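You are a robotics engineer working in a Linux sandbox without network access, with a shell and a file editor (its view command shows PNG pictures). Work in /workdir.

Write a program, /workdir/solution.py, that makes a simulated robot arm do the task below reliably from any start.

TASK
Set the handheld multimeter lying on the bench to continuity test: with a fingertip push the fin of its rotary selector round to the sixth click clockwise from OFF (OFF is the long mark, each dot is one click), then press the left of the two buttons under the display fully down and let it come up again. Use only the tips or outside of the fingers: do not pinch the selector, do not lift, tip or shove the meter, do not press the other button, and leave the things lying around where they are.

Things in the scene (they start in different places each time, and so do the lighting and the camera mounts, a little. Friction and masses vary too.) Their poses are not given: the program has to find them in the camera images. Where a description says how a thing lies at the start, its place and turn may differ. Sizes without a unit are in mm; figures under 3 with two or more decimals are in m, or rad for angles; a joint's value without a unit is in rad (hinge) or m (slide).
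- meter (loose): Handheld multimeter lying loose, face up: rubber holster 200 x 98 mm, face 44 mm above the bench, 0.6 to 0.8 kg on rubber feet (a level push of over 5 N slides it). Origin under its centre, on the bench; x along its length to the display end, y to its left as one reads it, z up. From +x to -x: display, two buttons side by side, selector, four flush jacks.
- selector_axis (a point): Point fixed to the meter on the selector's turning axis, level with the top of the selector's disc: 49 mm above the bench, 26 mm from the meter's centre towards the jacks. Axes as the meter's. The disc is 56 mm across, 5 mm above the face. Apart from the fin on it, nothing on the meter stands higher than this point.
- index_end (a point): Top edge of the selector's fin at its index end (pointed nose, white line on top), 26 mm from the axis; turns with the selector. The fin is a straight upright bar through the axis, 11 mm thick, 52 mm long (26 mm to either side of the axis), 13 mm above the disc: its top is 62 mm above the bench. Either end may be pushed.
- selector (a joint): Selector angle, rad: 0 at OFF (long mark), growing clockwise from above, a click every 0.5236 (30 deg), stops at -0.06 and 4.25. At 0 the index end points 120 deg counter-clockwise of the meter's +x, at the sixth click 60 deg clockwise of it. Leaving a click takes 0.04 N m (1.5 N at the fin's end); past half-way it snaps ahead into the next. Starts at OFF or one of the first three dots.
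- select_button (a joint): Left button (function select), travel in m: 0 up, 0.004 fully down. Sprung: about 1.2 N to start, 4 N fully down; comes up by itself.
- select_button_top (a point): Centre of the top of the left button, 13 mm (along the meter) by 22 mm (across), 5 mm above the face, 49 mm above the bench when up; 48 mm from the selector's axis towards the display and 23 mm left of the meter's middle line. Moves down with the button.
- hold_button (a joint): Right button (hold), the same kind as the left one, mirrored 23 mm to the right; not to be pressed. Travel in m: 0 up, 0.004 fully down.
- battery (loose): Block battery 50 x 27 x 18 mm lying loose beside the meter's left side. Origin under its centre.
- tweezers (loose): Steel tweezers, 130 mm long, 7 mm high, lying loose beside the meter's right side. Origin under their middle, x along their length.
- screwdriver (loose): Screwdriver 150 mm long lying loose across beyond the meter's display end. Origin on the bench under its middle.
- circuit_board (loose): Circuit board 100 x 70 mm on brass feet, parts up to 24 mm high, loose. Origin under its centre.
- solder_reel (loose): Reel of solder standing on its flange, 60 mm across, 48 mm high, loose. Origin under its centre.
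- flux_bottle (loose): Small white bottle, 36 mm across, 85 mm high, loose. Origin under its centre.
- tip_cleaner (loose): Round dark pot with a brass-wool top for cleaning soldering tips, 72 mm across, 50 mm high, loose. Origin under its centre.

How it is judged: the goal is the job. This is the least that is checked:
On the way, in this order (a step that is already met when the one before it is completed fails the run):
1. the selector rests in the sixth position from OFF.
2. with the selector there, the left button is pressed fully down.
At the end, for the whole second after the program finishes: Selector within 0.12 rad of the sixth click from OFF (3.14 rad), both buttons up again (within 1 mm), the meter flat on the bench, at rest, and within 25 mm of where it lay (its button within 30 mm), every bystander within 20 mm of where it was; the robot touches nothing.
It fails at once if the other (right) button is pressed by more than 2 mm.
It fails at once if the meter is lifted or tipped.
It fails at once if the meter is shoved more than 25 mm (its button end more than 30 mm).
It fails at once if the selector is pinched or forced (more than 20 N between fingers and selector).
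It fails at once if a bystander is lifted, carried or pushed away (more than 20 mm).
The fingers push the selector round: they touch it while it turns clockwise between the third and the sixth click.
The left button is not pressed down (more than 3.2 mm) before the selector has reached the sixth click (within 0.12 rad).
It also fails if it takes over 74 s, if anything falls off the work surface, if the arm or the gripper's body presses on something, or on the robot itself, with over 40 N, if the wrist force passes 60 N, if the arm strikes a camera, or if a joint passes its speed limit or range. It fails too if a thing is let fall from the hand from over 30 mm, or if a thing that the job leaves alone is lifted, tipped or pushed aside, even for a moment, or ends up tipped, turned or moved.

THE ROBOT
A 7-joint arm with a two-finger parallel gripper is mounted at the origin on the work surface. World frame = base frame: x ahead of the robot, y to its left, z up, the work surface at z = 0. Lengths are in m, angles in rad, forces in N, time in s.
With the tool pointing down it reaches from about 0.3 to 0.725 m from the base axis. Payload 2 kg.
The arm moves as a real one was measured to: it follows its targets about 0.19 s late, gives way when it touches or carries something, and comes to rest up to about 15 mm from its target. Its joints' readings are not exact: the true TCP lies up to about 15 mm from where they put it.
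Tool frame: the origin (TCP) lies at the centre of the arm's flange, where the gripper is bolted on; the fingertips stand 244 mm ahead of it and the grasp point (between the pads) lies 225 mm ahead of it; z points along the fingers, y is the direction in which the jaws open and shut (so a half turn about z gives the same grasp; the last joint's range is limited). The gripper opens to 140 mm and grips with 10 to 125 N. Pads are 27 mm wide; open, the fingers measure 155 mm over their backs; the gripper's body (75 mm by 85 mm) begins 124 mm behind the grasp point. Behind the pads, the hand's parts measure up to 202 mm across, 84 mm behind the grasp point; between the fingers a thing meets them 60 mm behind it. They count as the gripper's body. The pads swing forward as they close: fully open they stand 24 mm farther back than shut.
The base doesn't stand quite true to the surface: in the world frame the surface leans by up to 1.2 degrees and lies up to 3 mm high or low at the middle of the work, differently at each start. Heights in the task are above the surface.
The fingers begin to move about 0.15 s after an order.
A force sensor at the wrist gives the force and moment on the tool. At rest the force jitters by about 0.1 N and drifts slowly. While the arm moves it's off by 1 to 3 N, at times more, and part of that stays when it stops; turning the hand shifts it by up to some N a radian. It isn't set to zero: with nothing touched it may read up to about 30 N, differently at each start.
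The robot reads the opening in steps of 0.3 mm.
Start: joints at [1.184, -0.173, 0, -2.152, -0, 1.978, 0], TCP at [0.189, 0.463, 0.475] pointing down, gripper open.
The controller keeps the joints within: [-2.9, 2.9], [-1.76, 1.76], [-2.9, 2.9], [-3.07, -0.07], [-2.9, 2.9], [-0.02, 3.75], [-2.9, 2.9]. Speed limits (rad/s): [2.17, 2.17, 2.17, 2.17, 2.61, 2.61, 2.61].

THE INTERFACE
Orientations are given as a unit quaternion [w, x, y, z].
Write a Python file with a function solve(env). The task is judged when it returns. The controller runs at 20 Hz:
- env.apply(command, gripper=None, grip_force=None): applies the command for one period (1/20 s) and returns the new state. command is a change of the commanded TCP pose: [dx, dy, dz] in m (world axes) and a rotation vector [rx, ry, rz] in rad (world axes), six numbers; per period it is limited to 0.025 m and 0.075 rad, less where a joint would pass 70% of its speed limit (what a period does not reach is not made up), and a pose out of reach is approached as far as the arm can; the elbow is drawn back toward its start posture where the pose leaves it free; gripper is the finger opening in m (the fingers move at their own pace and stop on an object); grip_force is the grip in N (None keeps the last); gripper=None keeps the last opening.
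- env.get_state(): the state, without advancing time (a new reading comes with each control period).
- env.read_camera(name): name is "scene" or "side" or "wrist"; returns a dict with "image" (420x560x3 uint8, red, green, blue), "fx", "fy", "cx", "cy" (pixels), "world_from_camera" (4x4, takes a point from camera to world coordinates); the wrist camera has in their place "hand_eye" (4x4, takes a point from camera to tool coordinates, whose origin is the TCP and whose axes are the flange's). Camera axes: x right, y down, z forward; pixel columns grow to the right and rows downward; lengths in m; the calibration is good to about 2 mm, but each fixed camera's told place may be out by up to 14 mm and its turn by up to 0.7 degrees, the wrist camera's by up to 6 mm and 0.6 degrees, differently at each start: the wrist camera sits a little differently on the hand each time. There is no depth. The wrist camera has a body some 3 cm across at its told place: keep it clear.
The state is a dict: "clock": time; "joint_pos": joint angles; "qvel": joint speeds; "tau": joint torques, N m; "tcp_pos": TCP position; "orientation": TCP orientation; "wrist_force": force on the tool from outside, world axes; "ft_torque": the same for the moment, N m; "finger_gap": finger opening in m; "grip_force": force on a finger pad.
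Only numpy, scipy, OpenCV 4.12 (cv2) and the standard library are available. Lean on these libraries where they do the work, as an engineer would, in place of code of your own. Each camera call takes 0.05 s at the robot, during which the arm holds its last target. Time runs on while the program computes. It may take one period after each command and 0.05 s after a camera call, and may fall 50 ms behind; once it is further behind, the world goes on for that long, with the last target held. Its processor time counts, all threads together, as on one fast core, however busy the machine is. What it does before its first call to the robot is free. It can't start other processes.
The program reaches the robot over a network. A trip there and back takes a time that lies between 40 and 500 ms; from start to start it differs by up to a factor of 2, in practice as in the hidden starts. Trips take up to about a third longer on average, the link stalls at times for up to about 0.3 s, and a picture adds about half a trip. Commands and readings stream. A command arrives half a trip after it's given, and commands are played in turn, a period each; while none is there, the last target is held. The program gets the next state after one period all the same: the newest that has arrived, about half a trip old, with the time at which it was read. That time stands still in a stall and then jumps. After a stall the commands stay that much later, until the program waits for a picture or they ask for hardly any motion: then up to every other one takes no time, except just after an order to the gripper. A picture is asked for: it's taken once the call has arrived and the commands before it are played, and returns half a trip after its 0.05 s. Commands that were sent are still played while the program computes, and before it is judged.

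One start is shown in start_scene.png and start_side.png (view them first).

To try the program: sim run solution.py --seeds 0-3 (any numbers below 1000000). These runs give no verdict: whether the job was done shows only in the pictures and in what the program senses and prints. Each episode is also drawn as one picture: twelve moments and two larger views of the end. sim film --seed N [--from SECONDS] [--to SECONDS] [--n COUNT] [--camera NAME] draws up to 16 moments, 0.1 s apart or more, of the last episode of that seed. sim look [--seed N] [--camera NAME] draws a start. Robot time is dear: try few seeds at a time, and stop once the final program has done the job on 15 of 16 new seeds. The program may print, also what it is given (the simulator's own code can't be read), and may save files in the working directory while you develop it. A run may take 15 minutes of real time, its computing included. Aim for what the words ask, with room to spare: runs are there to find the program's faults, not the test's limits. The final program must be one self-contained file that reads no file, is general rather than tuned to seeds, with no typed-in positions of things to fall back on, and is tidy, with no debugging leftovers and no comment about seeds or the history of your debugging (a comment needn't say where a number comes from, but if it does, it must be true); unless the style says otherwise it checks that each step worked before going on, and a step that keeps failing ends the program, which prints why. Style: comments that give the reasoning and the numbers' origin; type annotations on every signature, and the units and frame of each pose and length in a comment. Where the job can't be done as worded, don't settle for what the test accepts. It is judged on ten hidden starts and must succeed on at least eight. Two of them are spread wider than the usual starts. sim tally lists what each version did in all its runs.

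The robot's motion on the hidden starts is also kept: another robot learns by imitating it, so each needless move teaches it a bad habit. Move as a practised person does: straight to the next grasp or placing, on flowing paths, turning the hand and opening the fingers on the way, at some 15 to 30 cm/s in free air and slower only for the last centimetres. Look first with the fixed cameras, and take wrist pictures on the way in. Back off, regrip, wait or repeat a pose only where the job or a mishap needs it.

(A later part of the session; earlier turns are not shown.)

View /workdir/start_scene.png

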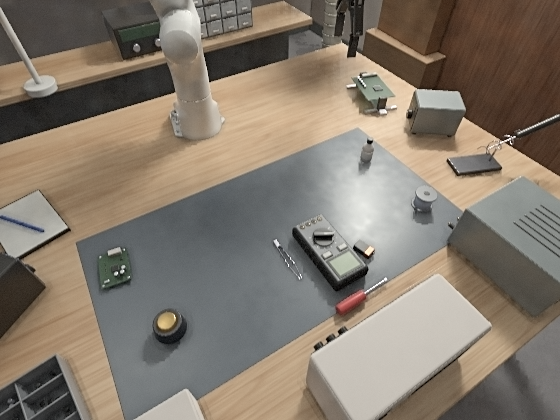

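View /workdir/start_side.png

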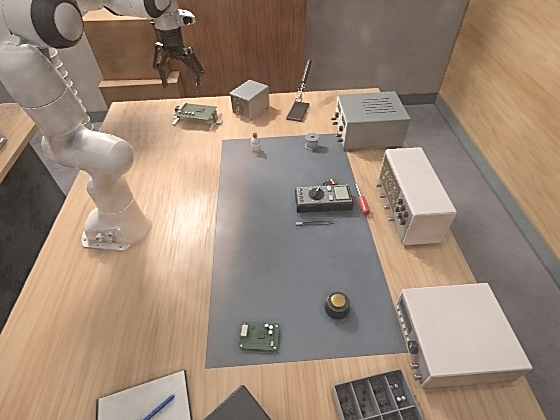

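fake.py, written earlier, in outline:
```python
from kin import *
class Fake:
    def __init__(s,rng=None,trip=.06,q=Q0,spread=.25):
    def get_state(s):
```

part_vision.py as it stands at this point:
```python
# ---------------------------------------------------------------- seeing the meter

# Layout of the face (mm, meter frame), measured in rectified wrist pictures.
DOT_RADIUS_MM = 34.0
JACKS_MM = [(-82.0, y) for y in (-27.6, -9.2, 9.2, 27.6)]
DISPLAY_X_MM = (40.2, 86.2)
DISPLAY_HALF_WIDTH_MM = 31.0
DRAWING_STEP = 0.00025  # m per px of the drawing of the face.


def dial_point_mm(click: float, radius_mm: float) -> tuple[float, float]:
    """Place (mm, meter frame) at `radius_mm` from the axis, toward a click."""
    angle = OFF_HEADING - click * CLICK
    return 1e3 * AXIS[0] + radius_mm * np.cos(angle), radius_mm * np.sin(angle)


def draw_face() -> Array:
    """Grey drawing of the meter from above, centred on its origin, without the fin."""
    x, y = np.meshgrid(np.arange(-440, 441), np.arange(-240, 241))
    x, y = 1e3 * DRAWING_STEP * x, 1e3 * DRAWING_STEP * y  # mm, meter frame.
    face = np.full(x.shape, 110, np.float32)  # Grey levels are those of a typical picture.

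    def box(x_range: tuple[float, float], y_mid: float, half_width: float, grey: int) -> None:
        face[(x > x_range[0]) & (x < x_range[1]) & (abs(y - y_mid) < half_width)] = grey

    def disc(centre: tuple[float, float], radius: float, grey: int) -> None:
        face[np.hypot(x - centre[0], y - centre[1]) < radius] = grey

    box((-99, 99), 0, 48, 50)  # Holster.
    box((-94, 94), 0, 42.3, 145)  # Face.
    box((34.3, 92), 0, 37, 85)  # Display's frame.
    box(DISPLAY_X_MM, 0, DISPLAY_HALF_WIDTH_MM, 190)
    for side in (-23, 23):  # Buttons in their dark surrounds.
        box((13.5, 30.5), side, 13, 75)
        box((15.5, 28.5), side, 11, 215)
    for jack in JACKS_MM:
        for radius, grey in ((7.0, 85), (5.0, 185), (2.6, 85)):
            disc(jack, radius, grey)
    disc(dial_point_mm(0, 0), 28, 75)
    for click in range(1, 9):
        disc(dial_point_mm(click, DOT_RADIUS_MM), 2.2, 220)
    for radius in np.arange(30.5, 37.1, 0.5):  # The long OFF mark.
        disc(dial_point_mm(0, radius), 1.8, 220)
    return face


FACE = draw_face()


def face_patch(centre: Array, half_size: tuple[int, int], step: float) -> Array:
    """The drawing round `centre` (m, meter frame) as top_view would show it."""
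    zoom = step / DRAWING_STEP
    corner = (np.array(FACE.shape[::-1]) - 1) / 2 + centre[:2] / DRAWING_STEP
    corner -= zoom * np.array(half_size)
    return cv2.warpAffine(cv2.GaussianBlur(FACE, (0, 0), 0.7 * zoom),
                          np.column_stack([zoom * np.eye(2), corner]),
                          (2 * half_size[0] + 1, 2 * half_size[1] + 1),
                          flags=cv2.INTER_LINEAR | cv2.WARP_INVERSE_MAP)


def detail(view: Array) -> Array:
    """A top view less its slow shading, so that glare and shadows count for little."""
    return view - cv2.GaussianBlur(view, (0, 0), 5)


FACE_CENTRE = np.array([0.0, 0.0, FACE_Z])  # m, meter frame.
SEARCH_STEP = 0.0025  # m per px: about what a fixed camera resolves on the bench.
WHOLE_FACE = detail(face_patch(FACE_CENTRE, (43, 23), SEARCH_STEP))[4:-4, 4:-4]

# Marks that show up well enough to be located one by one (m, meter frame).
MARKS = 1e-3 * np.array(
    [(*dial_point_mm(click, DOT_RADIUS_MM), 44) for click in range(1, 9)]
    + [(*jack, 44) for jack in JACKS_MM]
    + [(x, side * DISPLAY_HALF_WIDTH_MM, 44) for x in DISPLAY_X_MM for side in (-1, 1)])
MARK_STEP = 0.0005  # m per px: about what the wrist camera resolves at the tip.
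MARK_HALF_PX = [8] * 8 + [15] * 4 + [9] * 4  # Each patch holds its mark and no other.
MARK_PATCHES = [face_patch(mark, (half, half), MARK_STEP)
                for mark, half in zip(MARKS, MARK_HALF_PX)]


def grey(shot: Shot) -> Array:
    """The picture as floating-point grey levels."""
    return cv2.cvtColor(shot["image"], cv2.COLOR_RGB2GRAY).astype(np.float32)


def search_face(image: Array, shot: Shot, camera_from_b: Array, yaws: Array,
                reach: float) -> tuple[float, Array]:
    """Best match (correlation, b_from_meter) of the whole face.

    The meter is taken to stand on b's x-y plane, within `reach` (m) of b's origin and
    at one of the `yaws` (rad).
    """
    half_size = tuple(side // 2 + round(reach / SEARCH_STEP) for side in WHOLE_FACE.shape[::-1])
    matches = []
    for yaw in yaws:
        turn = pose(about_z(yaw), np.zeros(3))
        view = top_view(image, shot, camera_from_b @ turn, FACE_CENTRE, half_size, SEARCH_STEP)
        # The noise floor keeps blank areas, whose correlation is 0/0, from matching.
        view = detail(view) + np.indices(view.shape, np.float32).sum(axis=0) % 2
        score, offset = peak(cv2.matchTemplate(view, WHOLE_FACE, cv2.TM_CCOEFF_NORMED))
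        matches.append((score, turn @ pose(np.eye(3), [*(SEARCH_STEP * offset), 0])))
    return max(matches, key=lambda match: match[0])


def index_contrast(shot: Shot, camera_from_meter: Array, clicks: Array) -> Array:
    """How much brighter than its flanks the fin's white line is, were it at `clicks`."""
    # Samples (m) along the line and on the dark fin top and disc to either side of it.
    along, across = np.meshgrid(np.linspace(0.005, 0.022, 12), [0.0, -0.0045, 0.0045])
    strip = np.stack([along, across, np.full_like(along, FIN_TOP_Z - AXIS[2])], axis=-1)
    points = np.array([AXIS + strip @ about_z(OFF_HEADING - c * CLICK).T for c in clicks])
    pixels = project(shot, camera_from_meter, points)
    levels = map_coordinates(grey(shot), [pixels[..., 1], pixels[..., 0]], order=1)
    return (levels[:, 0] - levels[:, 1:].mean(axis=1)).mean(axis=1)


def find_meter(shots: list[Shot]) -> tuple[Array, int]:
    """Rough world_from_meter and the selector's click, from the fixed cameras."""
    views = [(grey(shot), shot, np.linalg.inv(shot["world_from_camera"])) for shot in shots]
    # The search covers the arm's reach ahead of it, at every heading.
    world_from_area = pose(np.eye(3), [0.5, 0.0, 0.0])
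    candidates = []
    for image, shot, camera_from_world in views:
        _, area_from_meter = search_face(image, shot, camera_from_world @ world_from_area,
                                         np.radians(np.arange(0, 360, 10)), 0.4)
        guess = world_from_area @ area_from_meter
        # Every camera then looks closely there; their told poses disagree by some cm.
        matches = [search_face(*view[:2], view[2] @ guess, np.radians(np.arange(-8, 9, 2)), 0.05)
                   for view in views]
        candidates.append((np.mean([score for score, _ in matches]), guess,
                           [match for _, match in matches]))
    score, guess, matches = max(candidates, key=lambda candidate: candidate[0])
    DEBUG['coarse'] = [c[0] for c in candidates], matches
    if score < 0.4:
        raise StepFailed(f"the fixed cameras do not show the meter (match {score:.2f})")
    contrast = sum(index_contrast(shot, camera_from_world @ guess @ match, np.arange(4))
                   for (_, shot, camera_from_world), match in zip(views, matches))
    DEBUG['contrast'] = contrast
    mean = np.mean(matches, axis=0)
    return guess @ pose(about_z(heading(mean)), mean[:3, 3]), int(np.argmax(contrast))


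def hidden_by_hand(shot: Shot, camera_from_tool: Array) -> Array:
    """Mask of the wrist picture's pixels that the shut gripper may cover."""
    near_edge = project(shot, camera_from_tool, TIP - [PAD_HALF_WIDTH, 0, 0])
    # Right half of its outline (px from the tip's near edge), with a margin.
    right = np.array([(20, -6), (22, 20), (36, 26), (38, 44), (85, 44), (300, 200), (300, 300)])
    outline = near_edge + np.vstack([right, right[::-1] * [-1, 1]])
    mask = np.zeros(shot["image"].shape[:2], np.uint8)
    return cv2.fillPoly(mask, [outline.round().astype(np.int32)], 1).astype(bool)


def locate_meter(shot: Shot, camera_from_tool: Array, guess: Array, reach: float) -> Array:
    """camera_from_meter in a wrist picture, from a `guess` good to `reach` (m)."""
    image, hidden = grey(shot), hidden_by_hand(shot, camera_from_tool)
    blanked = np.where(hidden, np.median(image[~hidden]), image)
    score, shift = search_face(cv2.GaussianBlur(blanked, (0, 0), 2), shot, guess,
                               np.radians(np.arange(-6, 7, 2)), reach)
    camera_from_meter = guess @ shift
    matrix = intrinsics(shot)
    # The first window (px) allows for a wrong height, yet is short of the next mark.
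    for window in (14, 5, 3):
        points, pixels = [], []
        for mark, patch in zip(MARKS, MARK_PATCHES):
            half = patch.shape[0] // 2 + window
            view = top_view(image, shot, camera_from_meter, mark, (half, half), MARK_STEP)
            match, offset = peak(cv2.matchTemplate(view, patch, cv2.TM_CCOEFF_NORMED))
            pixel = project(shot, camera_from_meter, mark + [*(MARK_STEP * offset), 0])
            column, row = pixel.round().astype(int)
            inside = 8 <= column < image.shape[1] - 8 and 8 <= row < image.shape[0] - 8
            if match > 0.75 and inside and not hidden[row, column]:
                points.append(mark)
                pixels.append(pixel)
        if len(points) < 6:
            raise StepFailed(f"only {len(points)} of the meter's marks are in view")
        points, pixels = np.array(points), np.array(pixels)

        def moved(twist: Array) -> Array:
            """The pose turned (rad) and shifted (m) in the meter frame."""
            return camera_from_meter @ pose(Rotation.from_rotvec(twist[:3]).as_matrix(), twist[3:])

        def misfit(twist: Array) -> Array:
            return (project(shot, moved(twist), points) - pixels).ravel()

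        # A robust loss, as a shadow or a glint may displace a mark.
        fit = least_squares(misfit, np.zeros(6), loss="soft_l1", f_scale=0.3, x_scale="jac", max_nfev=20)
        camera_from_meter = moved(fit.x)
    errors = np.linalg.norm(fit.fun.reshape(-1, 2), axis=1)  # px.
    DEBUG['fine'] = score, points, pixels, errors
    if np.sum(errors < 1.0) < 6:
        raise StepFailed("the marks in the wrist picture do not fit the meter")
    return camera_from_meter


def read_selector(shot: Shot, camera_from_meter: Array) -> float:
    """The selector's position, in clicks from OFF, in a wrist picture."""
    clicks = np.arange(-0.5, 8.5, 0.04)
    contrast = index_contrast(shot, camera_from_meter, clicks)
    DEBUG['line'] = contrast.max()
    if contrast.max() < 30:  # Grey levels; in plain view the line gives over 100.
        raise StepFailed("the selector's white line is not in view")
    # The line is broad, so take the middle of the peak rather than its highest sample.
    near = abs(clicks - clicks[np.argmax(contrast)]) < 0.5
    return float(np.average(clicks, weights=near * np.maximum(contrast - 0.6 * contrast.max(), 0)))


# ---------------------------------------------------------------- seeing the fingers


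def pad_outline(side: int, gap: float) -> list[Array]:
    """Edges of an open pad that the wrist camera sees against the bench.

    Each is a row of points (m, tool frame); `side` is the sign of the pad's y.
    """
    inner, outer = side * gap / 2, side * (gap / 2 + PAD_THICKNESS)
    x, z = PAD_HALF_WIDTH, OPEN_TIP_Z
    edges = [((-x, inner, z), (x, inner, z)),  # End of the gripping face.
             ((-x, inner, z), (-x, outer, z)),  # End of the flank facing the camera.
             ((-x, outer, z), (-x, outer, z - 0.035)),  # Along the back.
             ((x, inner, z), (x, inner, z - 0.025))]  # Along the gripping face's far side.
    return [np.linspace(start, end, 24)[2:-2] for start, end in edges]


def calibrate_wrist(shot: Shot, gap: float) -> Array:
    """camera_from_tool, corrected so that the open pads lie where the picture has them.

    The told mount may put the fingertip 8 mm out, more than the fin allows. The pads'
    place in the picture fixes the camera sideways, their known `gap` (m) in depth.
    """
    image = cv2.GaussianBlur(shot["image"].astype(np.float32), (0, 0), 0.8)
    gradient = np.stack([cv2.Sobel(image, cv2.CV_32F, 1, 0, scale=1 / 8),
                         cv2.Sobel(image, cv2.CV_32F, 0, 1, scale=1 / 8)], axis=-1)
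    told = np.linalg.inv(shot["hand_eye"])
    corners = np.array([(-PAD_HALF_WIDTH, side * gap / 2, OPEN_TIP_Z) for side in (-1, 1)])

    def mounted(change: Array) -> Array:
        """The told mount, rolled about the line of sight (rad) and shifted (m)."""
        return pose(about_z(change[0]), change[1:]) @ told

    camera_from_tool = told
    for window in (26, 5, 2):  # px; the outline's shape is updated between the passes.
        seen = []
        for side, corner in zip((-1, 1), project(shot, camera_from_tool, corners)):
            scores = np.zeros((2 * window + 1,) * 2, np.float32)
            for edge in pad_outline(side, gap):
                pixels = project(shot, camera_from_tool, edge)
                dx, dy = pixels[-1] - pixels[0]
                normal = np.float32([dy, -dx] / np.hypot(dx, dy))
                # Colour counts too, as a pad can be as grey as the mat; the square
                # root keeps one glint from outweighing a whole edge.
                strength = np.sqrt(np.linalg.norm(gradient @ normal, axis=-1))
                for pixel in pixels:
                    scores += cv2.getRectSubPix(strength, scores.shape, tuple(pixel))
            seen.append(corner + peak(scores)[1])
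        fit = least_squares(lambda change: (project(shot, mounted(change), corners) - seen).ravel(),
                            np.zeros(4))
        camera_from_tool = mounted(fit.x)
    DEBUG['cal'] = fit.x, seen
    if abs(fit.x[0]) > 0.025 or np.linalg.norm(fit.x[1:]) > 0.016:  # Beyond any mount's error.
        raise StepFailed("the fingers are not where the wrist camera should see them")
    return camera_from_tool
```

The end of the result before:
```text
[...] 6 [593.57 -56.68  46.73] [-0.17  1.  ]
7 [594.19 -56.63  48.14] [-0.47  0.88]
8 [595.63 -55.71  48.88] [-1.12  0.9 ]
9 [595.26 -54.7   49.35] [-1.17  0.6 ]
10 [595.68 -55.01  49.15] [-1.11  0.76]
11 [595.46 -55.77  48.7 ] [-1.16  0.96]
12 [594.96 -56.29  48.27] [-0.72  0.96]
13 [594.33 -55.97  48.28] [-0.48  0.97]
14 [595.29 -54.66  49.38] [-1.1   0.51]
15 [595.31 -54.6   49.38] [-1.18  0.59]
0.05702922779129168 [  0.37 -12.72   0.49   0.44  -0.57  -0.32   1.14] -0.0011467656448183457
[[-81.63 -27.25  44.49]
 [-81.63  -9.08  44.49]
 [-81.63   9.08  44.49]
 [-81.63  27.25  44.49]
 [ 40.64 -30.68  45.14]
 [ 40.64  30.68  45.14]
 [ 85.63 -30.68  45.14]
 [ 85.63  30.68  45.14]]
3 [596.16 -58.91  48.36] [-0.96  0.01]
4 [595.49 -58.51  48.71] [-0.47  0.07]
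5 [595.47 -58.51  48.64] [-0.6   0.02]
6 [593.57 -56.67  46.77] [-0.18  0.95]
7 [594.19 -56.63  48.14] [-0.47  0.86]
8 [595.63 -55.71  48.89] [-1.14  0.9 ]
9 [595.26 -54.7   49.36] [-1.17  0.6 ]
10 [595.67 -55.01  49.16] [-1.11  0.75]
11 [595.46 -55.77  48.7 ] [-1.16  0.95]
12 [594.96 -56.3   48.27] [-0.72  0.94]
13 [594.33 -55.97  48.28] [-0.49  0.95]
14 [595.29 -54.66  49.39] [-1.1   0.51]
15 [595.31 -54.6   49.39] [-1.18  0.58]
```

```bash
cd /workdir; python - <<'E'
s=open('part_vision.py').read()
def rep(a,b):
    global s
    assert s.count(a)==1,a
    s=s.replace(a,b)
rep('''# Layout of the face (mm, meter frame), measured in rectified wrist pictures.
DOT_RADIUS_MM = 34.0
JACKS_MM = [(-82.0, y) for y in (-27.6, -9.2, 9.2, 27.6)]
DISPLAY_X_MM = (40.2, 86.2)
DISPLAY_HALF_WIDTH_MM = 31.0''','''# Layout of the face (mm, meter frame), measured in wrist pictures from several sides.
DOT_RADIUS_MM = 34.0
JACKS_MM = [(-81.6, y) for y in (-27.25, -9.08, 9.08, 27.25)]
DISPLAY_X_MM = (40.6, 85.6)
DISPLAY_HALF_WIDTH_MM = 30.7''')
rep('(*jack, 44)','(*jack, 44.5)')
rep('DISPLAY_HALF_WIDTH_MM, 44)','DISPLAY_HALF_WIDTH_MM, 45.1)')
rep('''SEARCH_STEP = 0.0025  # m per px: about what a fixed camera resolves on the bench.
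WHOLE_FACE = detail(face_patch(FACE_CENTRE, (43, 23), SEARCH_STEP))[4:-4, 4:-4]
''','''SEARCH_STEP = 0.0025  # m per px: about what a fixed camera resolves on the bench.
WHOLE_FACE = detail(face_patch(FACE_CENTRE, (43, 23), SEARCH_STEP))[4:-4, 4:-4]
''')
rep('''                reach: float) -> tuple[float, Array]:''','''                reach: float, shrink: int = 1) -> tuple[float, Array]:''')
rep('''at one of the `yaws` (rad).
    """
    half_size = tuple(side // 2 + round(reach / SEARCH_STEP) for side in WHOLE_FACE.shape[::-1])''','''at one of the `yaws` (rad). `shrink` = 2 halves the resolution, for a wide search.
    """
    step = shrink * SEARCH_STEP
    template = cv2.pyrDown(WHOLE_FACE)[:-1, :-1] if shrink == 2 else WHOLE_FACE
    half_size = tuple(side // 2 + round(reach / step) for side in template.shape[::-1])''')
s=s.replace('''    step = shrink * SEARCH_STEP
    template = cv2.pyrDown(WHOLE_FACE)[:-1, :-1] if shrink == 2 else WHOLE_FACE
''','''    template = WHOLE_FACE[step]
''').replace("shrink: int = 1","step: float = FINE_STEP").replace("`shrink` = 2 halves the resolution, for a wide search.","`step` (m per px) is the resolution of the search.")
rep('''SEARCH_STEP = 0.0025  # m per px: about what a fixed camera resolves on the bench.
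WHOLE_FACE = detail(face_patch(FACE_CENTRE, (43, 23), SEARCH_STEP))[4:-4, 4:-4]
''','''FINE_STEP = 0.0025  # m per px: about what a fixed camera resolves on the bench.
COARSE_STEP = 0.005  # m per px: quick enough for searching the whole bench.
WHOLE_FACE = {FINE_STEP: detail(face_patch(FACE_CENTRE, (43, 23), FINE_STEP))[4:-4, 4:-4],
              COARSE_STEP: detail(face_patch(FACE_CENTRE, (22, 12), COARSE_STEP))[2:-2, 2:-2]}
''')
rep('half_size, SEARCH_STEP)','half_size, step)')
rep('''        # The noise floor keeps blank areas, whose correlation is 0/0, from matching.
        view = detail(view) + np.indices(view.shape, np.float32).sum(axis=0) % 2
        score, offset = peak(cv2.matchTemplate(view, WHOLE_FACE, cv2.TM_CCOEFF_NORMED))''','''        view = detail(view)
        view[::2] += 4  # Faint stripes keep blank areas, where correlation is 0/0, from matching.
        score, offset = peak(cv2.matchTemplate(view, template, cv2.TM_CCOEFF_NORMED))''')
rep('[*(SEARCH_STEP * offset), 0]','[*(step * offset), 0]')
rep('''        _, area_from_meter = search_face(image, shot, camera_from_world @ world_from_area,
                                         np.radians(np.arange(0, 360, 10)), 0.4)''','''        _, area_from_meter = search_face(
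            cv2.GaussianBlur(image, (0, 0), 1), shot, camera_from_world @ world_from_area,
            np.radians(np.arange(0, 360, 10)), 0.35, COARSE_STEP)''')
rep('''    gradient = np.stack([cv2.Sobel(image, cv2.CV_32F, 1, 0, scale=1 / 8),
                         cv2.Sobel(image, cv2.CV_32F, 0, 1, scale=1 / 8)], axis=-1)
''','''    d_column, d_row = cv2.Sobel(image, cv2.CV_32F, 1, 0), cv2.Sobel(image, cv2.CV_32F, 0, 1)
''')
rep('''                dx, dy = pixels[-1] - pixels[0]
                normal = np.float32([dy, -dx] / np.hypot(dx, dy))
                # Colour counts too, as a pad can be as grey as the mat; the square
                # root keeps one glint from outweighing a whole edge.
                strength = np.sqrt(np.linalg.norm(gradient @ normal, axis=-1))
                for pixel in pixels:
                    scores += cv2.getRectSubPix(strength, scores.shape, tuple(pixel))
''','''                along = (pixels[-1] - pixels[0]) / np.linalg.norm(pixels[-1] - pixels[0])
                across = cv2.addWeighted(d_column, along[1], d_row, -along[0], 0)
                # All colours count, as a pad can be as grey as the mat; the root keeps
                # one glint from outweighing a whole edge.
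                power = cv2.transform(across * across, np.ones((1, 3)))
                for pixel in pixels:
                    scores += cv2.getRectSubPix(power, scores.shape, tuple(pixel)) ** 0.25
''')
open('part_vision.py','w').write(s)
E
(cat part_head.py; echo "DEBUG={}"; cat part_vision.py) > vis.py; OMP_NUM_THREADS=1 python tv.py
cat > part_arm.py <<'E'
# ---------------------------------------------------------------- moving the arm

PERIOD = 0.05
ARM_LAG = 0.19
START_JOINTS = np.array([1.184, -0.173, 0, -2.152, 0, 1.978, 0])
# Modified Denavit-Hartenberg rows (a in m, d in m, alpha in rad) of a Franka Panda,
# which reproduce the TCP pose that this robot reports.
LINKS = [(0, 0.333, 0), (0, 0, -np.pi / 2), (0, 0.316, np.pi / 2), (0.0825, 0, np.pi / 2),
         (-0.0825, 0.384, -np.pi / 2), (0, 0, np.pi / 2), (0.088, 0.107, np.pi / 2)]
# The arm is a set of soft springs against dry friction. Fitted to a log of its torques:
JOINT_STIFFNESS = np.diag([40.0, 30, 50, 25, 35, 25, 10])  # N m/rad.
TCP_STIFFNESS = np.diag([400.0, 400, 400, 15, 15, 15])  # N/m and N m/rad.
JOINT_FRICTION = np.array([0.75, 1.15, 0.6, 0.8, 0.87, 0.5, 0.35])  # N m.
ELBOW_RETURN = 0.74 * np.array([0, 1, 1, 1, 1, 1, 0])  # 1/s, toward START_JOINTS.
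POINTING_DOWN = np.diag([1.0, -1.0, -1.0])  # world_from_tool rotation at yaw 0.
G = dict(ff=0.9, v0=0.015, a=0.35, ki=2.0, kp=0.0, ke=0.0)


def jacobian(joints: Array) -> Array:
    """6x7 map from joint speeds to the TCP's velocity and turn rate (world axes)."""
    frame, frames = np.eye(4), []
    for (a, d, alpha), angle in zip(LINKS, joints):
        c, s = np.cos(alpha), np.sin(alpha)
        twist = pose(np.array([[1, 0, 0], [0, c, -s], [0, s, c]]), [a, 0, 0])
        frame = frame @ twist @ pose(about_z(angle), [0, 0, d])
        frames.append(frame)
    axes, origins = np.array(frames)[:, :3, 2], np.array(frames)[:, :3, 3]
    return np.vstack([np.cross(axes, origins[-1] - origins).T, axes.T])


class Arm:
    """Leads the tip along waypoints [x, y, z (m, world frame), yaw (rad)], hand pointing down.

    Left alone, friction stops the tip some 5 mm short, and the fin stands only 13 mm
    high. So the target is led by what each joint's friction takes, and a slow integral
    trim removes what remains.
    """

    def __init__(self, env: Any) -> None:
        self.env = env
        self.state = env.get_state()
        self.target = self.world_from_tool()  # The controller's commanded TCP pose.
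        self.waypoints = [np.append(self.tip(), heading(self.target))]
        self.trim = np.zeros(3)  # m, world axes.
        self.sliding = np.zeros(7)  # Direction in which each joint is meant to move, -1 to 1.
        self.trips: list[float] = []  # Measured network round trips (s).

    def world_from_tool(self) -> Array:
        """The TCP's pose as last read."""
        rotation = Rotation.from_quat(self.state["orientation"], scalar_first=True)
        return pose(rotation.as_matrix(), self.state["tcp_pos"])

    def tip(self) -> Array:
        """The tip's position as last read (m, world frame)."""
        return transform(self.world_from_tool(), TIP)

    def lag(self) -> int:
        """Periods from sending a waypoint to reading that the arm is there."""
        return round((ARM_LAG + min(self.trips)) / PERIOD)

    def error(self) -> Array:
        """From the tip to where it should be by now (m, world axes)."""
        return self.waypoints[-min(self.lag(), len(self.waypoints))][:3] - self.tip()

    def look(self, camera: str) -> Shot:
        """Take a picture; the state afterwards is that at the time of the picture."""
        before = self.env.get_state()["clock"]
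        shot = self.env.read_camera(camera)
        self.state = self.env.get_state()
        # A picture takes one period and a trip and a half.
        self.trips.append(np.clip((self.state["clock"] - before - PERIOD) / 1.5, 0.04, 0.5))
        return shot

    def friction_lead(self, velocity: Array) -> Array:
        """Offset of the target (m and rad, world axes) that overcomes the joints' friction.

        `velocity` is the wanted one: m/s along the world axes and rad/s of yaw.
        """
        joints = self.state["joint_pos"]
        jac = jacobian(joints)
        drift = ELBOW_RETURN * (START_JOINTS - joints)
        speeds = drift + np.linalg.pinv(jac) @ (np.insert(velocity, 3, [0, 0]) - jac @ drift)
        # Blended over a few periods and a small speed (rad/s), to keep reversals smooth.
        wanted = np.clip(speeds / G['v0'], -1, 1)
        self.sliding += G['a'] * abs(wanted) * (np.sign(wanted) - self.sliding)
        stiffness = JOINT_STIFFNESS + jac.T @ TCP_STIFFNESS @ jac
        # Slightly less than all of it: too much would carry the tip past its goal.
        return jac @ np.linalg.solve(stiffness, G['ff'] * JOINT_FRICTION * self.sliding)

    def step(self, waypoint: Array, yielding: Array | None = None) -> None:
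        """Send one period's waypoint.

        The trim ignores errors along `yielding` (unit vector, world axes), so that it
        does not wind up against what the finger is pushing.
        """
        error = self.error()
        if yielding is not None:
            error -= yielding * (yielding @ error)
        velocity = (waypoint - self.waypoints[-1]) / PERIOD
        # At speed the error is mostly one of timing, so the trim fades out (m/s).
        recent = np.ptp(np.array(self.waypoints[-self.lag():] + [waypoint])[:, :3], axis=0)
        fade = 1 / (1 + (np.linalg.norm(recent) / (self.lag() * PERIOD) / 0.06) ** 4)
        gain = G['ki'] * 0.25 / (self.lag() * PERIOD) * fade
        self.trim = np.clip(self.trim + gain * PERIOD * error, -0.012, 0.012)
        self.waypoints.append(waypoint)
        lead = self.friction_lead(velocity + np.append(G['ke'] * fade * error, 0))
        target = pose(Rotation.from_rotvec(lead[3:]).as_matrix() @ about_z(waypoint[3]) @ POINTING_DOWN,
                      waypoint[:3] + TIP + self.trim + lead[:3] + G['kp'] * fade * error)
        turn = Rotation.from_matrix(target[:3, :3] @ self.target[:3, :3].T).as_rotvec()
        self.state = self.env.apply(np.append(target[:3, 3] - self.target[:3, 3], turn),
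                                    gripper=0.0, grip_force=40)
        self.target = target


E
cat > tc.py <<'E'
import sys,multiprocessing as mp
exec(open('part_head.py').read());exec(open('part_arm.py').read())
from fake import Fake,fk,plot
np.set_printoptions(precision=1,suppress=True,linewidth=200)
def fin_pose(a,d):
    return np.r_[(about_z(a)@[.024,.0055,0]+about_z(a-d)@[.002,.0073,0]),a-d]
class Fin:
    def __init__(s,c,a): s.c=c;s.a0=a;s.th=0;s.mx=0
    def __call__(s,p,yaw,h):
        a=s.a0-s.th;C=s.c+about_z(a)@[.025,.0055,0];n=about_z(yaw)[:,1];pen=(C-p)@n+.0073
        N=max(0,pen)*1500*(p[2]<.062);lever=np.cross(C-s.c,n)[2]
        s.th+=h*(N*lever-.04*np.sin(12*s.th))/.006;s.mx=max(s.mx,N);return N*n
def trial(a):
    seed,g=a;G.update(g);rng=np.random.default_rng(seed);c=np.r_[rng.uniform(.45,.68),rng.uniform(-.1,.25),0]
    n=rng.integers(3,7);a0=n*CLICK/2+rng.uniform(-1.1,1.1)+.6
    P=lambda k:np.r_[c+[0,0,.0545],0]+fin_pose(a0-k*CLICK,np.interp(k,[0,n],np.radians([35,10])))
    q=START_JOINTS.copy();w=P(-.6)+[0,0,.1,0]+np.r_[-.03,.05,0,0]
    for t in np.linspace(0,1,40):
        tgt=np.r_[.189,.463,.231,1.184]*(1-t)+t*w
        for it in range(2):
            T,J=fk(q);Jp=np.linalg.pinv(J);q=q+Jp@np.r_[tgt[:3]+TIP-T[:3,3],Rotation.from_matrix(about_z(tgt[3])@POINTING_DOWN@T[:3,:3].T).as_rotvec()]+.02*(np.eye(7)-Jp@J)@(ELBOW_RETURN/.74*(START_JOINTS-q))
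    trip=rng.uniform(.04,.16);env=Fake(rng,trip,q);arm=Arm(env);arm.trips=[trip];fin=Fin(c,a0);env.contact=fin
    def go(b,T):
        a=arm.waypoints[-1];N=int(T*20)
        for t in np.arange(1,N+1)/N: arm.step(a+(b-a)*t*t*(3-2*t))
    go(P(-.6)+[.01,.01,.04,0],1);go(arm.waypoints[-1],.3);go(P(-.6)+[0,0,.014,0],.8)
    E=[]
    def rec():
        e=-arm.error();R=about_z(arm.waypoints[-arm.lag()][3]);E.append(R.T@e*1e3)
    a=arm.waypoints[-1]
    for t in np.arange(1,15)/14: arm.step(a+(P(-.6)-a)*t*t*(3-2*t));rec()
    for _ in range(3): arm.step(arm.waypoints[-1]);rec()
    k0=len(E);N=int((n+.5)*.55*20+8)
    for t in np.arange(1,N+1)/N:
        u=np.interp(t,np.linspace(0,1,101),np.r_[0,np.cumsum(np.minimum(1,np.minimum(np.linspace(.01,1,100),np.linspace(1,.01,100))/.15))]);u/=np.sum(np.minimum(1,np.minimum(np.linspace(.01,1,100),np.linspace(1,.01,100))/.15))
        w=P(-.6+u*(n+.5));arm.step(w,about_z(w[3])[:,1]);rec()
    for _ in range(8): arm.step(w,about_z(w[3])[:,1]);rec()
    E=np.array(E)
    if g.get('ret'): return E
    return np.r_[abs(E[7:k0,:2]).max(0),abs(E[k0:,0]).max(),E[k0-3:,2].min(),E[k0:,2].max(),E[-1,1],fin.th/CLICK-n,fin.mx]
if __name__=='__main__':
  with mp.Pool(4) as p:
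    for g in eval(sys.argv[1]):
        g=dict(G,**g);r=np.array(p.map(trial,[(s,g) for s in range(20)]));print(g,'\n  desc x,y | radial zmin zmax tang_end clickerr F\n  mean',r.mean(0),'\n  max',r.max(0),'\n  min',r.min(0),flush=True)
E
time OMP_NUM_THREADS=1 python tc.py "[dict(ff=0),dict(ff=0,kp=.6,ki=3),dict(),dict(kp=.5),dict(ke=2),dict(ke=2,kp=.4,ki=1.5),dict(a=.6)]"
```

```text
[580.29 -18.23   0.  ] 84.0 2 [np.float64(0.7244612276554108), np.float64(0.7310869693756104)] [-11.1  -18.03 175.78 -38.88] 0.2973809242248535
[-4.33  2.15  4.41 -3.72] [array([425.59, 248.35]), array([135.52, 249.69])] 0.10132646560668945 [280.4  236.17]
3 0.73 7 0.10 0.13 axis [596.19 -59.09  48.01] yaw 83.39 tilt [-0.81  0.17] t 0.08 3 the selector's white line is not in view
4 0.73 6 0.07 0.16 axis [595.53 -58.68  48.48] yaw 83.60 tilt [-0.17  0.24] t 0.07 4 the selector's white line is not in view
5 0.72 6 0.08 0.17 axis [595.51 -58.68  48.41] yaw 83.62 tilt [-0.3   0.21] t 0.07 5 the selector's white line is not in view
6 0.61 11 0.03 0.13 axis [593.59 -56.72  46.74] yaw 83.71 tilt [-0.15  1.04] t 0.07 1.97 165
7 0.75 11 0.07 0.15 axis [594.19 -56.69  47.97] yaw 83.74 tilt [-0.46  0.99] t 0.06 1.98 162
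8 0.63 9 0.05 0.10 axis [595.69 -55.73  48.78] yaw 83.70 tilt [-1.09  0.94] t 0.07 1.95 139
9 0.63 13 0.08 0.21 axis [595.26 -54.65  49.35] yaw 83.78 tilt [-1.09  0.73] t 0.09 1.97 167
10 0.63 12 0.06 0.20 axis [595.71 -54.99  49.1 ] yaw 83.69 tilt [-1.1   0.83] t 0.09 1.98 172
11 0.73 14 0.04 0.09 axis [595.51 -55.77  48.62] yaw 83.67 tilt [-1.11  1.03] t 0.07 1.98 173
12 0.76 14 0.05 0.10 axis [595.01 -56.32  48.14] yaw 83.66 tilt [-0.67  1.06] t 0.07 1.98 162
13 0.75 11 0.09 0.20 axis [594.34 -56.02  48.12] yaw 83.72 tilt [-0.47  1.09] t 0.06 1.98 163
14 0.63 13 0.06 0.22 axis [595.29 -54.61  49.38] yaw 83.80 tilt [-1.02  0.63] t 0.08 1.98 169
15 0.63 12 0.07 0.25 axis [595.31 -54.55  49.36] yaw 83.78 tilt [-1.11  0.71] t 0.09 1.97 169
16 0.62 11 0.04 0.17 axis [595.29 -54.63  49.42] yaw 83.79 tilt [-1.32  0.26] t 0.10 1.99 170
17 0.62 11 0.06 0.14 axis [595.26 -54.49  49.46] yaw 83.78 tilt [-1.44  0.32] t 0.09 1.99 169
18 0.62 11 0.08 0.15 axis [595.27 -54.47  49.43] yaw 83.78 tilt [-1.4   0.43] t 0.09 1.98 168
19 0.63 13 0.04 0.21 axis [595.31 -54.47  49.48] yaw 83.77 tilt [-1.16  0.55] t 0.08 1.98 169
20 0.62 11 0.05 0.14 axis [595.26 -54.47  49.39] yaw 83.78 tilt [-1.36  0.45] t 0.08 1.98 170
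21 0.63 12 0.07 0.17 axis [595.38 -54.52  49.38] yaw 83.79 tilt [-1.13  0.64] t 0.09 1.97 169
22 0.62 11 0.05 0.20 axis [595.3  -54.53  49.45] yaw 83.78 tilt [-1.39  0.36] t 0.08 1.99 168
26 [-4.66  2.15  4.38 -3.73]
27 [-1.21 -3.33  3.45 -3.01]
28 [7.44 1.91 4.74 0.72]
29 [ 0.9   0.99  1.27 -5.56]
30 [-0.73  0.61 -1.08  1.67]
31 [ 5.82  2.69 -4.4  -2.19]
32 [-0.06  2.38  2.6  -6.84]
33 [-1.77 -0.39  1.58 -4.17]
34 [ 9.44 -0.47  2.63 -3.38]
35 [ 2.74  3.57  0.88 -4.01]
36 [-1.03 -3.27  3.38  1.17]
37 [7.63 3.34 5.13 0.28]
[580.28 -18.23   0.  ] 84 2 [0.73 0.73] [-11.74 -17.98 176.48 -40.93]
[636.27 166.2    0.  ] -52 2 [0.63 0.63] [-13.92 -24.82 171.27 -11.62]
[578.88 146.17   0.  ] -151 0 [0.5 0.5] [199.09 -22.62  -5.32  21.81]
[619.82 -12.91   0.  ] 6 2 [0.65 0.63] [-30.48 -45.86 219.27 -42.23]
[553.95  -9.35   0.  ] 72 1 [0.73 0.74] [-53.26 202.85 -47.74 -29.64]
[528.02 227.39   0.  ] -117 0 [0.62 0.61] [119.12  -9.41   7.65   0.72]
[493.11  17.04   0.  ] 168 3 [0.68 0.64] [  3.68  -8.79 -26.32 130.78]
[575.82 104.9    0.  ] -100 1 [0.57 0.57] [-11.47  15.07 -11.16  -5.18]
[649.48 134.61   0.  ] -37 1 [0.7  0.68] [-33.07  52.4   10.74  -9.61]
[576.54  72.05   0.  ] 152 2 [0.68 0.67] [-12.45 -16.97 141.01 -46.44]
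[618.88 -40.05   0.  ] 83 1 [0.61 0.62] [ 19.72  77.19 -22.56 -13.61]
[599.28  29.92   0.  ] -46 3 [0.67 0.66] [-14.31 -11.59 -47.51 188.75]
{'ff': 0, 'v0': 0.015, 'a': 0.35, 'ki': 2.0, 'kp': 0.0, 'ke': 0.0} 
  desc x,y | radial zmin zmax tang_end clickerr F
  mean [ 2.4  2.   5.4 -3.9  1.2  9.1 -3.6  3.1] 
  max [ 5.   4.3  7.4 -1.4  4.6 13.6  0.   4.2] 
  min [ 0.9  0.5  3.  -7.8  0.6  1.6 -6.   2.2]
{'ff': 0, 'v0': 0.015, 'a': 0.35, 'ki': 3, 'kp': 0.6, 'ke': 0.0} 
  desc x,y | radial zmin zmax tang_end clickerr F
  mean [ 1.2  1.1  4.1 -3.5  2.6  9.5 -3.8  3.3] 
  max [ 2.5  3.1  6.1 -1.3  3.6 13.5  0.   4.3] 
  min [ 0.3  0.3  2.1 -6.7  1.7  3.9 -6.   2.2]
{'ff': 0.9, 'v0': 0.015, 'a': 0.35, 'ki': 2.0, 'kp': 0.0, 'ke': 0.0} 
  desc x,y | radial zmin zmax tang_end clickerr F
  mean [ 0.7  0.8  3.1 -1.6  1.5  7.2 -4.3  3.1] 
  max [ 2.   1.6  4.5 -0.3  2.4 12.4 -3.1  4.2] 
  min [ 0.2  0.3  2.1 -2.9  0.7  1.9 -6.   1.9]
{'ff': 0.9, 'v0': 0.015, 'a': 0.35, 'ki': 2.0, 'kp': 0.5, 'ke': 0.0} 
  desc x,y | radial zmin zmax tang_end clickerr F
  mean [ 0.6  0.8  2.8 -1.9  2.3  7.  -4.3  3.1] 
  max [ 1.3  1.7  3.8 -1.1  3.2 12.  -3.1  4.4] 
  min [ 0.2  0.3  1.4 -2.9  1.4  1.8 -6.   1.9]
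{'ff': 0.9, 'v0': 0.015, 'a': 0.35, 'ki': 2.0, 'kp': 0.0, 'ke': 2} 
  desc x,y | radial zmin zmax tang_end clickerr F
  mean [ 0.8  1.   2.9 -1.6  1.7  7.3 -4.3  3. ] 
  max [ 1.9  2.   4.5 -0.8  2.5 12.2 -3.1  4.2] 
  min [ 0.3  0.3  2.  -2.8  0.8  2.  -6.   2. ]
{'ff': 0.9, 'v0': 0.015, 'a': 0.35, 'ki': 1.5, 'kp': 0.4, 'ke': 2} 
  desc x,y | radial zmin zmax tang_end clickerr F
  mean [ 0.6  0.8  2.6 -1.7  2.1  6.9 -4.3  3.1] 
  max [ 1.3  1.5  3.8 -0.8  2.7 12.  -3.1  4.4] 
  min [ 0.2  0.3  1.2 -2.5  1.5  1.4 -6.   2.1]
{'ff': 0.9, 'v0': 0.015, 'a': 0.6, 'ki': 2.0, 'kp': 0.0, 'ke': 0.0} 
  desc x,y | radial zmin zmax tang_end clickerr F
  mean [ 0.7  0.6  3.1 -1.6  1.5  7.2 -4.3  3.1] 
  max [ 1.9  1.2  4.8 -0.4  2.3 12.3 -3.1  4.1] 
  min [ 0.2  0.2  2.1 -2.7  1.   1.6 -6.   1.9]

real	1m15.066s
user	3m54.628s
sys	0m0.254s
```

```bash
cd /workdir; python - <<'E'
s=open('tc.py').read()
a=s.index('def fin_pose');b=s.index('def trial')
s=s[:a]+'''def fin_pose(a,d):
    return np.r_[(about_z(a)@[.015,.0055+max(0,.009*np.tan(d)),0]+about_z(a-d)@[.0135,.0073,0]),a-d]
class Fin:
    def __init__(s,c,a,mu,L): s.c=c;s.a0=a;s.th=0;s.mx=0;s.mu=mu;s.L=L;s.last=None;s.ft=0
    def __call__(s,p,yaw,h):
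        R=about_z(s.a0-s.th);H=about_z(yaw);C=s.c+R@[s.L,.0055,0];F=np.zeros(3);tq=0
        K=p+H@[-.0135,-.0073,0];k=R.T@(K-s.c);c=H.T@(C-p)
        cs=[(c[1]+.0073,C,H[:,1],H[:,0])]*int(abs(c[0])<.0135)+[(.0055-k[1],K,R[:,1],R[:,0])]*int(k[0]<s.L)
        if s.last is None: s.last=c[0]
        N=sum(max(0,x[0]) for x in cs)*1200*(p[2]<.062);s.ft=np.clip(s.ft+1000*(c[0]-s.last),-s.mu*N,s.mu*N);s.last=c[0]
        for pen,P,n,t in cs:
            if pen>0 and N>0:
                f=pen*1200*(n+t*s.ft/N);F+=f;tq+=np.cross(P-s.c,f)[2]
        s.th+=h*(tq-.04*np.sin(12*s.th))/.006;s.mx=max(s.mx,np.linalg.norm(F));return F
'''+s[b:]
s=s.replace('np.interp(k,[0,n],np.radians([35,10]))','np.radians(g.get("d",0)+g.get("d0",0)*max(0,1-k)+g.get("d1",0)*max(0,k-n+1))').replace('Fin(c,a0)','Fin(c,a0,rng.uniform(.2,1),rng.choice([.021,.026]))').replace('*.55*20','*g.get("T",.55)*20').replace('u*(n+.5)','u*(n+.6+g.get("end",0))')
open('tc.py','w').write(s)
E
time OMP_NUM_THREADS=1 python tc.py "[dict(),dict(d=-8),dict(d=5),dict(T=.8),dict(ke=2),dict(a=.6,ff=1),dict(d0=15,d1=-25),dict(end=.25)]"
```

```text
{'ff': 0.9, 'v0': 0.015, 'a': 0.35, 'ki': 2.0, 'kp': 0.0, 'ke': 0.0} 
  desc x,y | radial zmin zmax tang_end clickerr F
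  mean [ 0.7  0.8  2.9 -1.5  1.5  6.7 -0.6  2.1] 
  max [ 1.7  1.6  6.2 -0.7  2.2  9.7  0.   6.2] 
  min [ 0.1  0.1  1.6 -2.4  1.   0.2 -1.   1.6]
{'ff': 0.9, 'v0': 0.015, 'a': 0.35, 'ki': 2.0, 'kp': 0.0, 'ke': 0.0, 'd': -8} 
  desc x,y | radial zmin zmax tang_end clickerr F
  mean [ 0.8  0.8  2.7 -1.5  1.5  6.8 -0.7  2.2] 
  max [ 1.8  1.7  6.2 -0.8  2.3  9.4 -0.   6.2] 
  min [ 0.2  0.1  1.1 -2.5  1.1  0.7 -1.   1.7]
{'ff': 0.9, 'v0': 0.015, 'a': 0.35, 'ki': 2.0, 'kp': 0.0, 'ke': 0.0, 'd': 5} 
  desc x,y | radial zmin zmax tang_end clickerr F
  mean [ 0.7  0.8  3.  -1.5  1.5  6.7 -0.7  3.2] 
  max [ 1.8  1.6  5.5 -0.7  2.2  9.5  0.  15.2] 
  min [ 0.1  0.1  1.7 -2.6  1.   0.1 -2.   1.6]
{'ff': 0.9, 'v0': 0.015, 'a': 0.35, 'ki': 2.0, 'kp': 0.0, 'ke': 0.0, 'T': 0.8} 
  desc x,y | radial zmin zmax tang_end clickerr F
  mean [ 0.7  0.8  2.6 -1.5  1.5  6.5 -0.7  2.3] 
  max [ 1.7  1.6  4.3 -0.7  2.3  9.6  0.   7.3] 
  min [ 0.1  0.1  1.5 -2.5  0.9 -0.1 -2.   1.6]
{'ff': 0.9, 'v0': 0.015, 'a': 0.35, 'ki': 2.0, 'kp': 0.0, 'ke': 2} 
  desc x,y | radial zmin zmax tang_end clickerr F
  mean [ 0.8  0.9  2.7 -1.4  1.6  6.9 -0.7  2.8] 
  max [ 1.9  1.6  5.6 -0.8  2.5 10.   0.  15.7] 
  min [ 0.1  0.4  1.4 -2.2  0.8  0.3 -1.   1.6]
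{'ff': 1, 'v0': 0.015, 'a': 0.6, 'ki': 2.0, 'kp': 0.0, 'ke': 0.0} 
  desc x,y | radial zmin zmax tang_end clickerr F
  mean [ 0.6  0.7  2.6 -1.2  1.5  6.3 -0.6  3.9] 
  max [ 1.3  1.4  4.7 -0.6  2.3  9.6  0.  17.3] 
  min [ 0.2  0.2  1.4 -1.9  0.8  0.1 -1.   1.6]
{'ff': 0.9, 'v0': 0.015, 'a': 0.35, 'ki': 2.0, 'kp': 0.0, 'ke': 0.0, 'd0': 15, 'd1': -25} 
  desc x,y | radial zmin zmax tang_end clickerr F
  mean [ 0.7  0.8  3.  -1.5  1.5  6.6 -0.9  2.4] 
  max [ 2.   1.5  5.7 -0.7  2.2  8.2 -0.7  4.9] 
  min [ 0.3  0.2  1.6 -2.3  0.6  4.5 -1.   1.7]
{'ff': 0.9, 'v0': 0.015, 'a': 0.35, 'ki': 2.0, 'kp': 0.0, 'ke': 0.0, 'end': 0.25} 
  desc x,y | radial zmin zmax tang_end clickerr F
  mean [ 0.7  0.8  3.  -1.5  1.5  5.8 -0.3  2.2] 
  max [ 1.7  1.6  6.5 -0.8  2.2 10.   0.1  7.3] 
  min [ 0.1  0.1  1.4 -2.4  0.8  2.  -1.   1.6]

real	1m33.912s
user	4m33.407s
sys	0m0.435s
```

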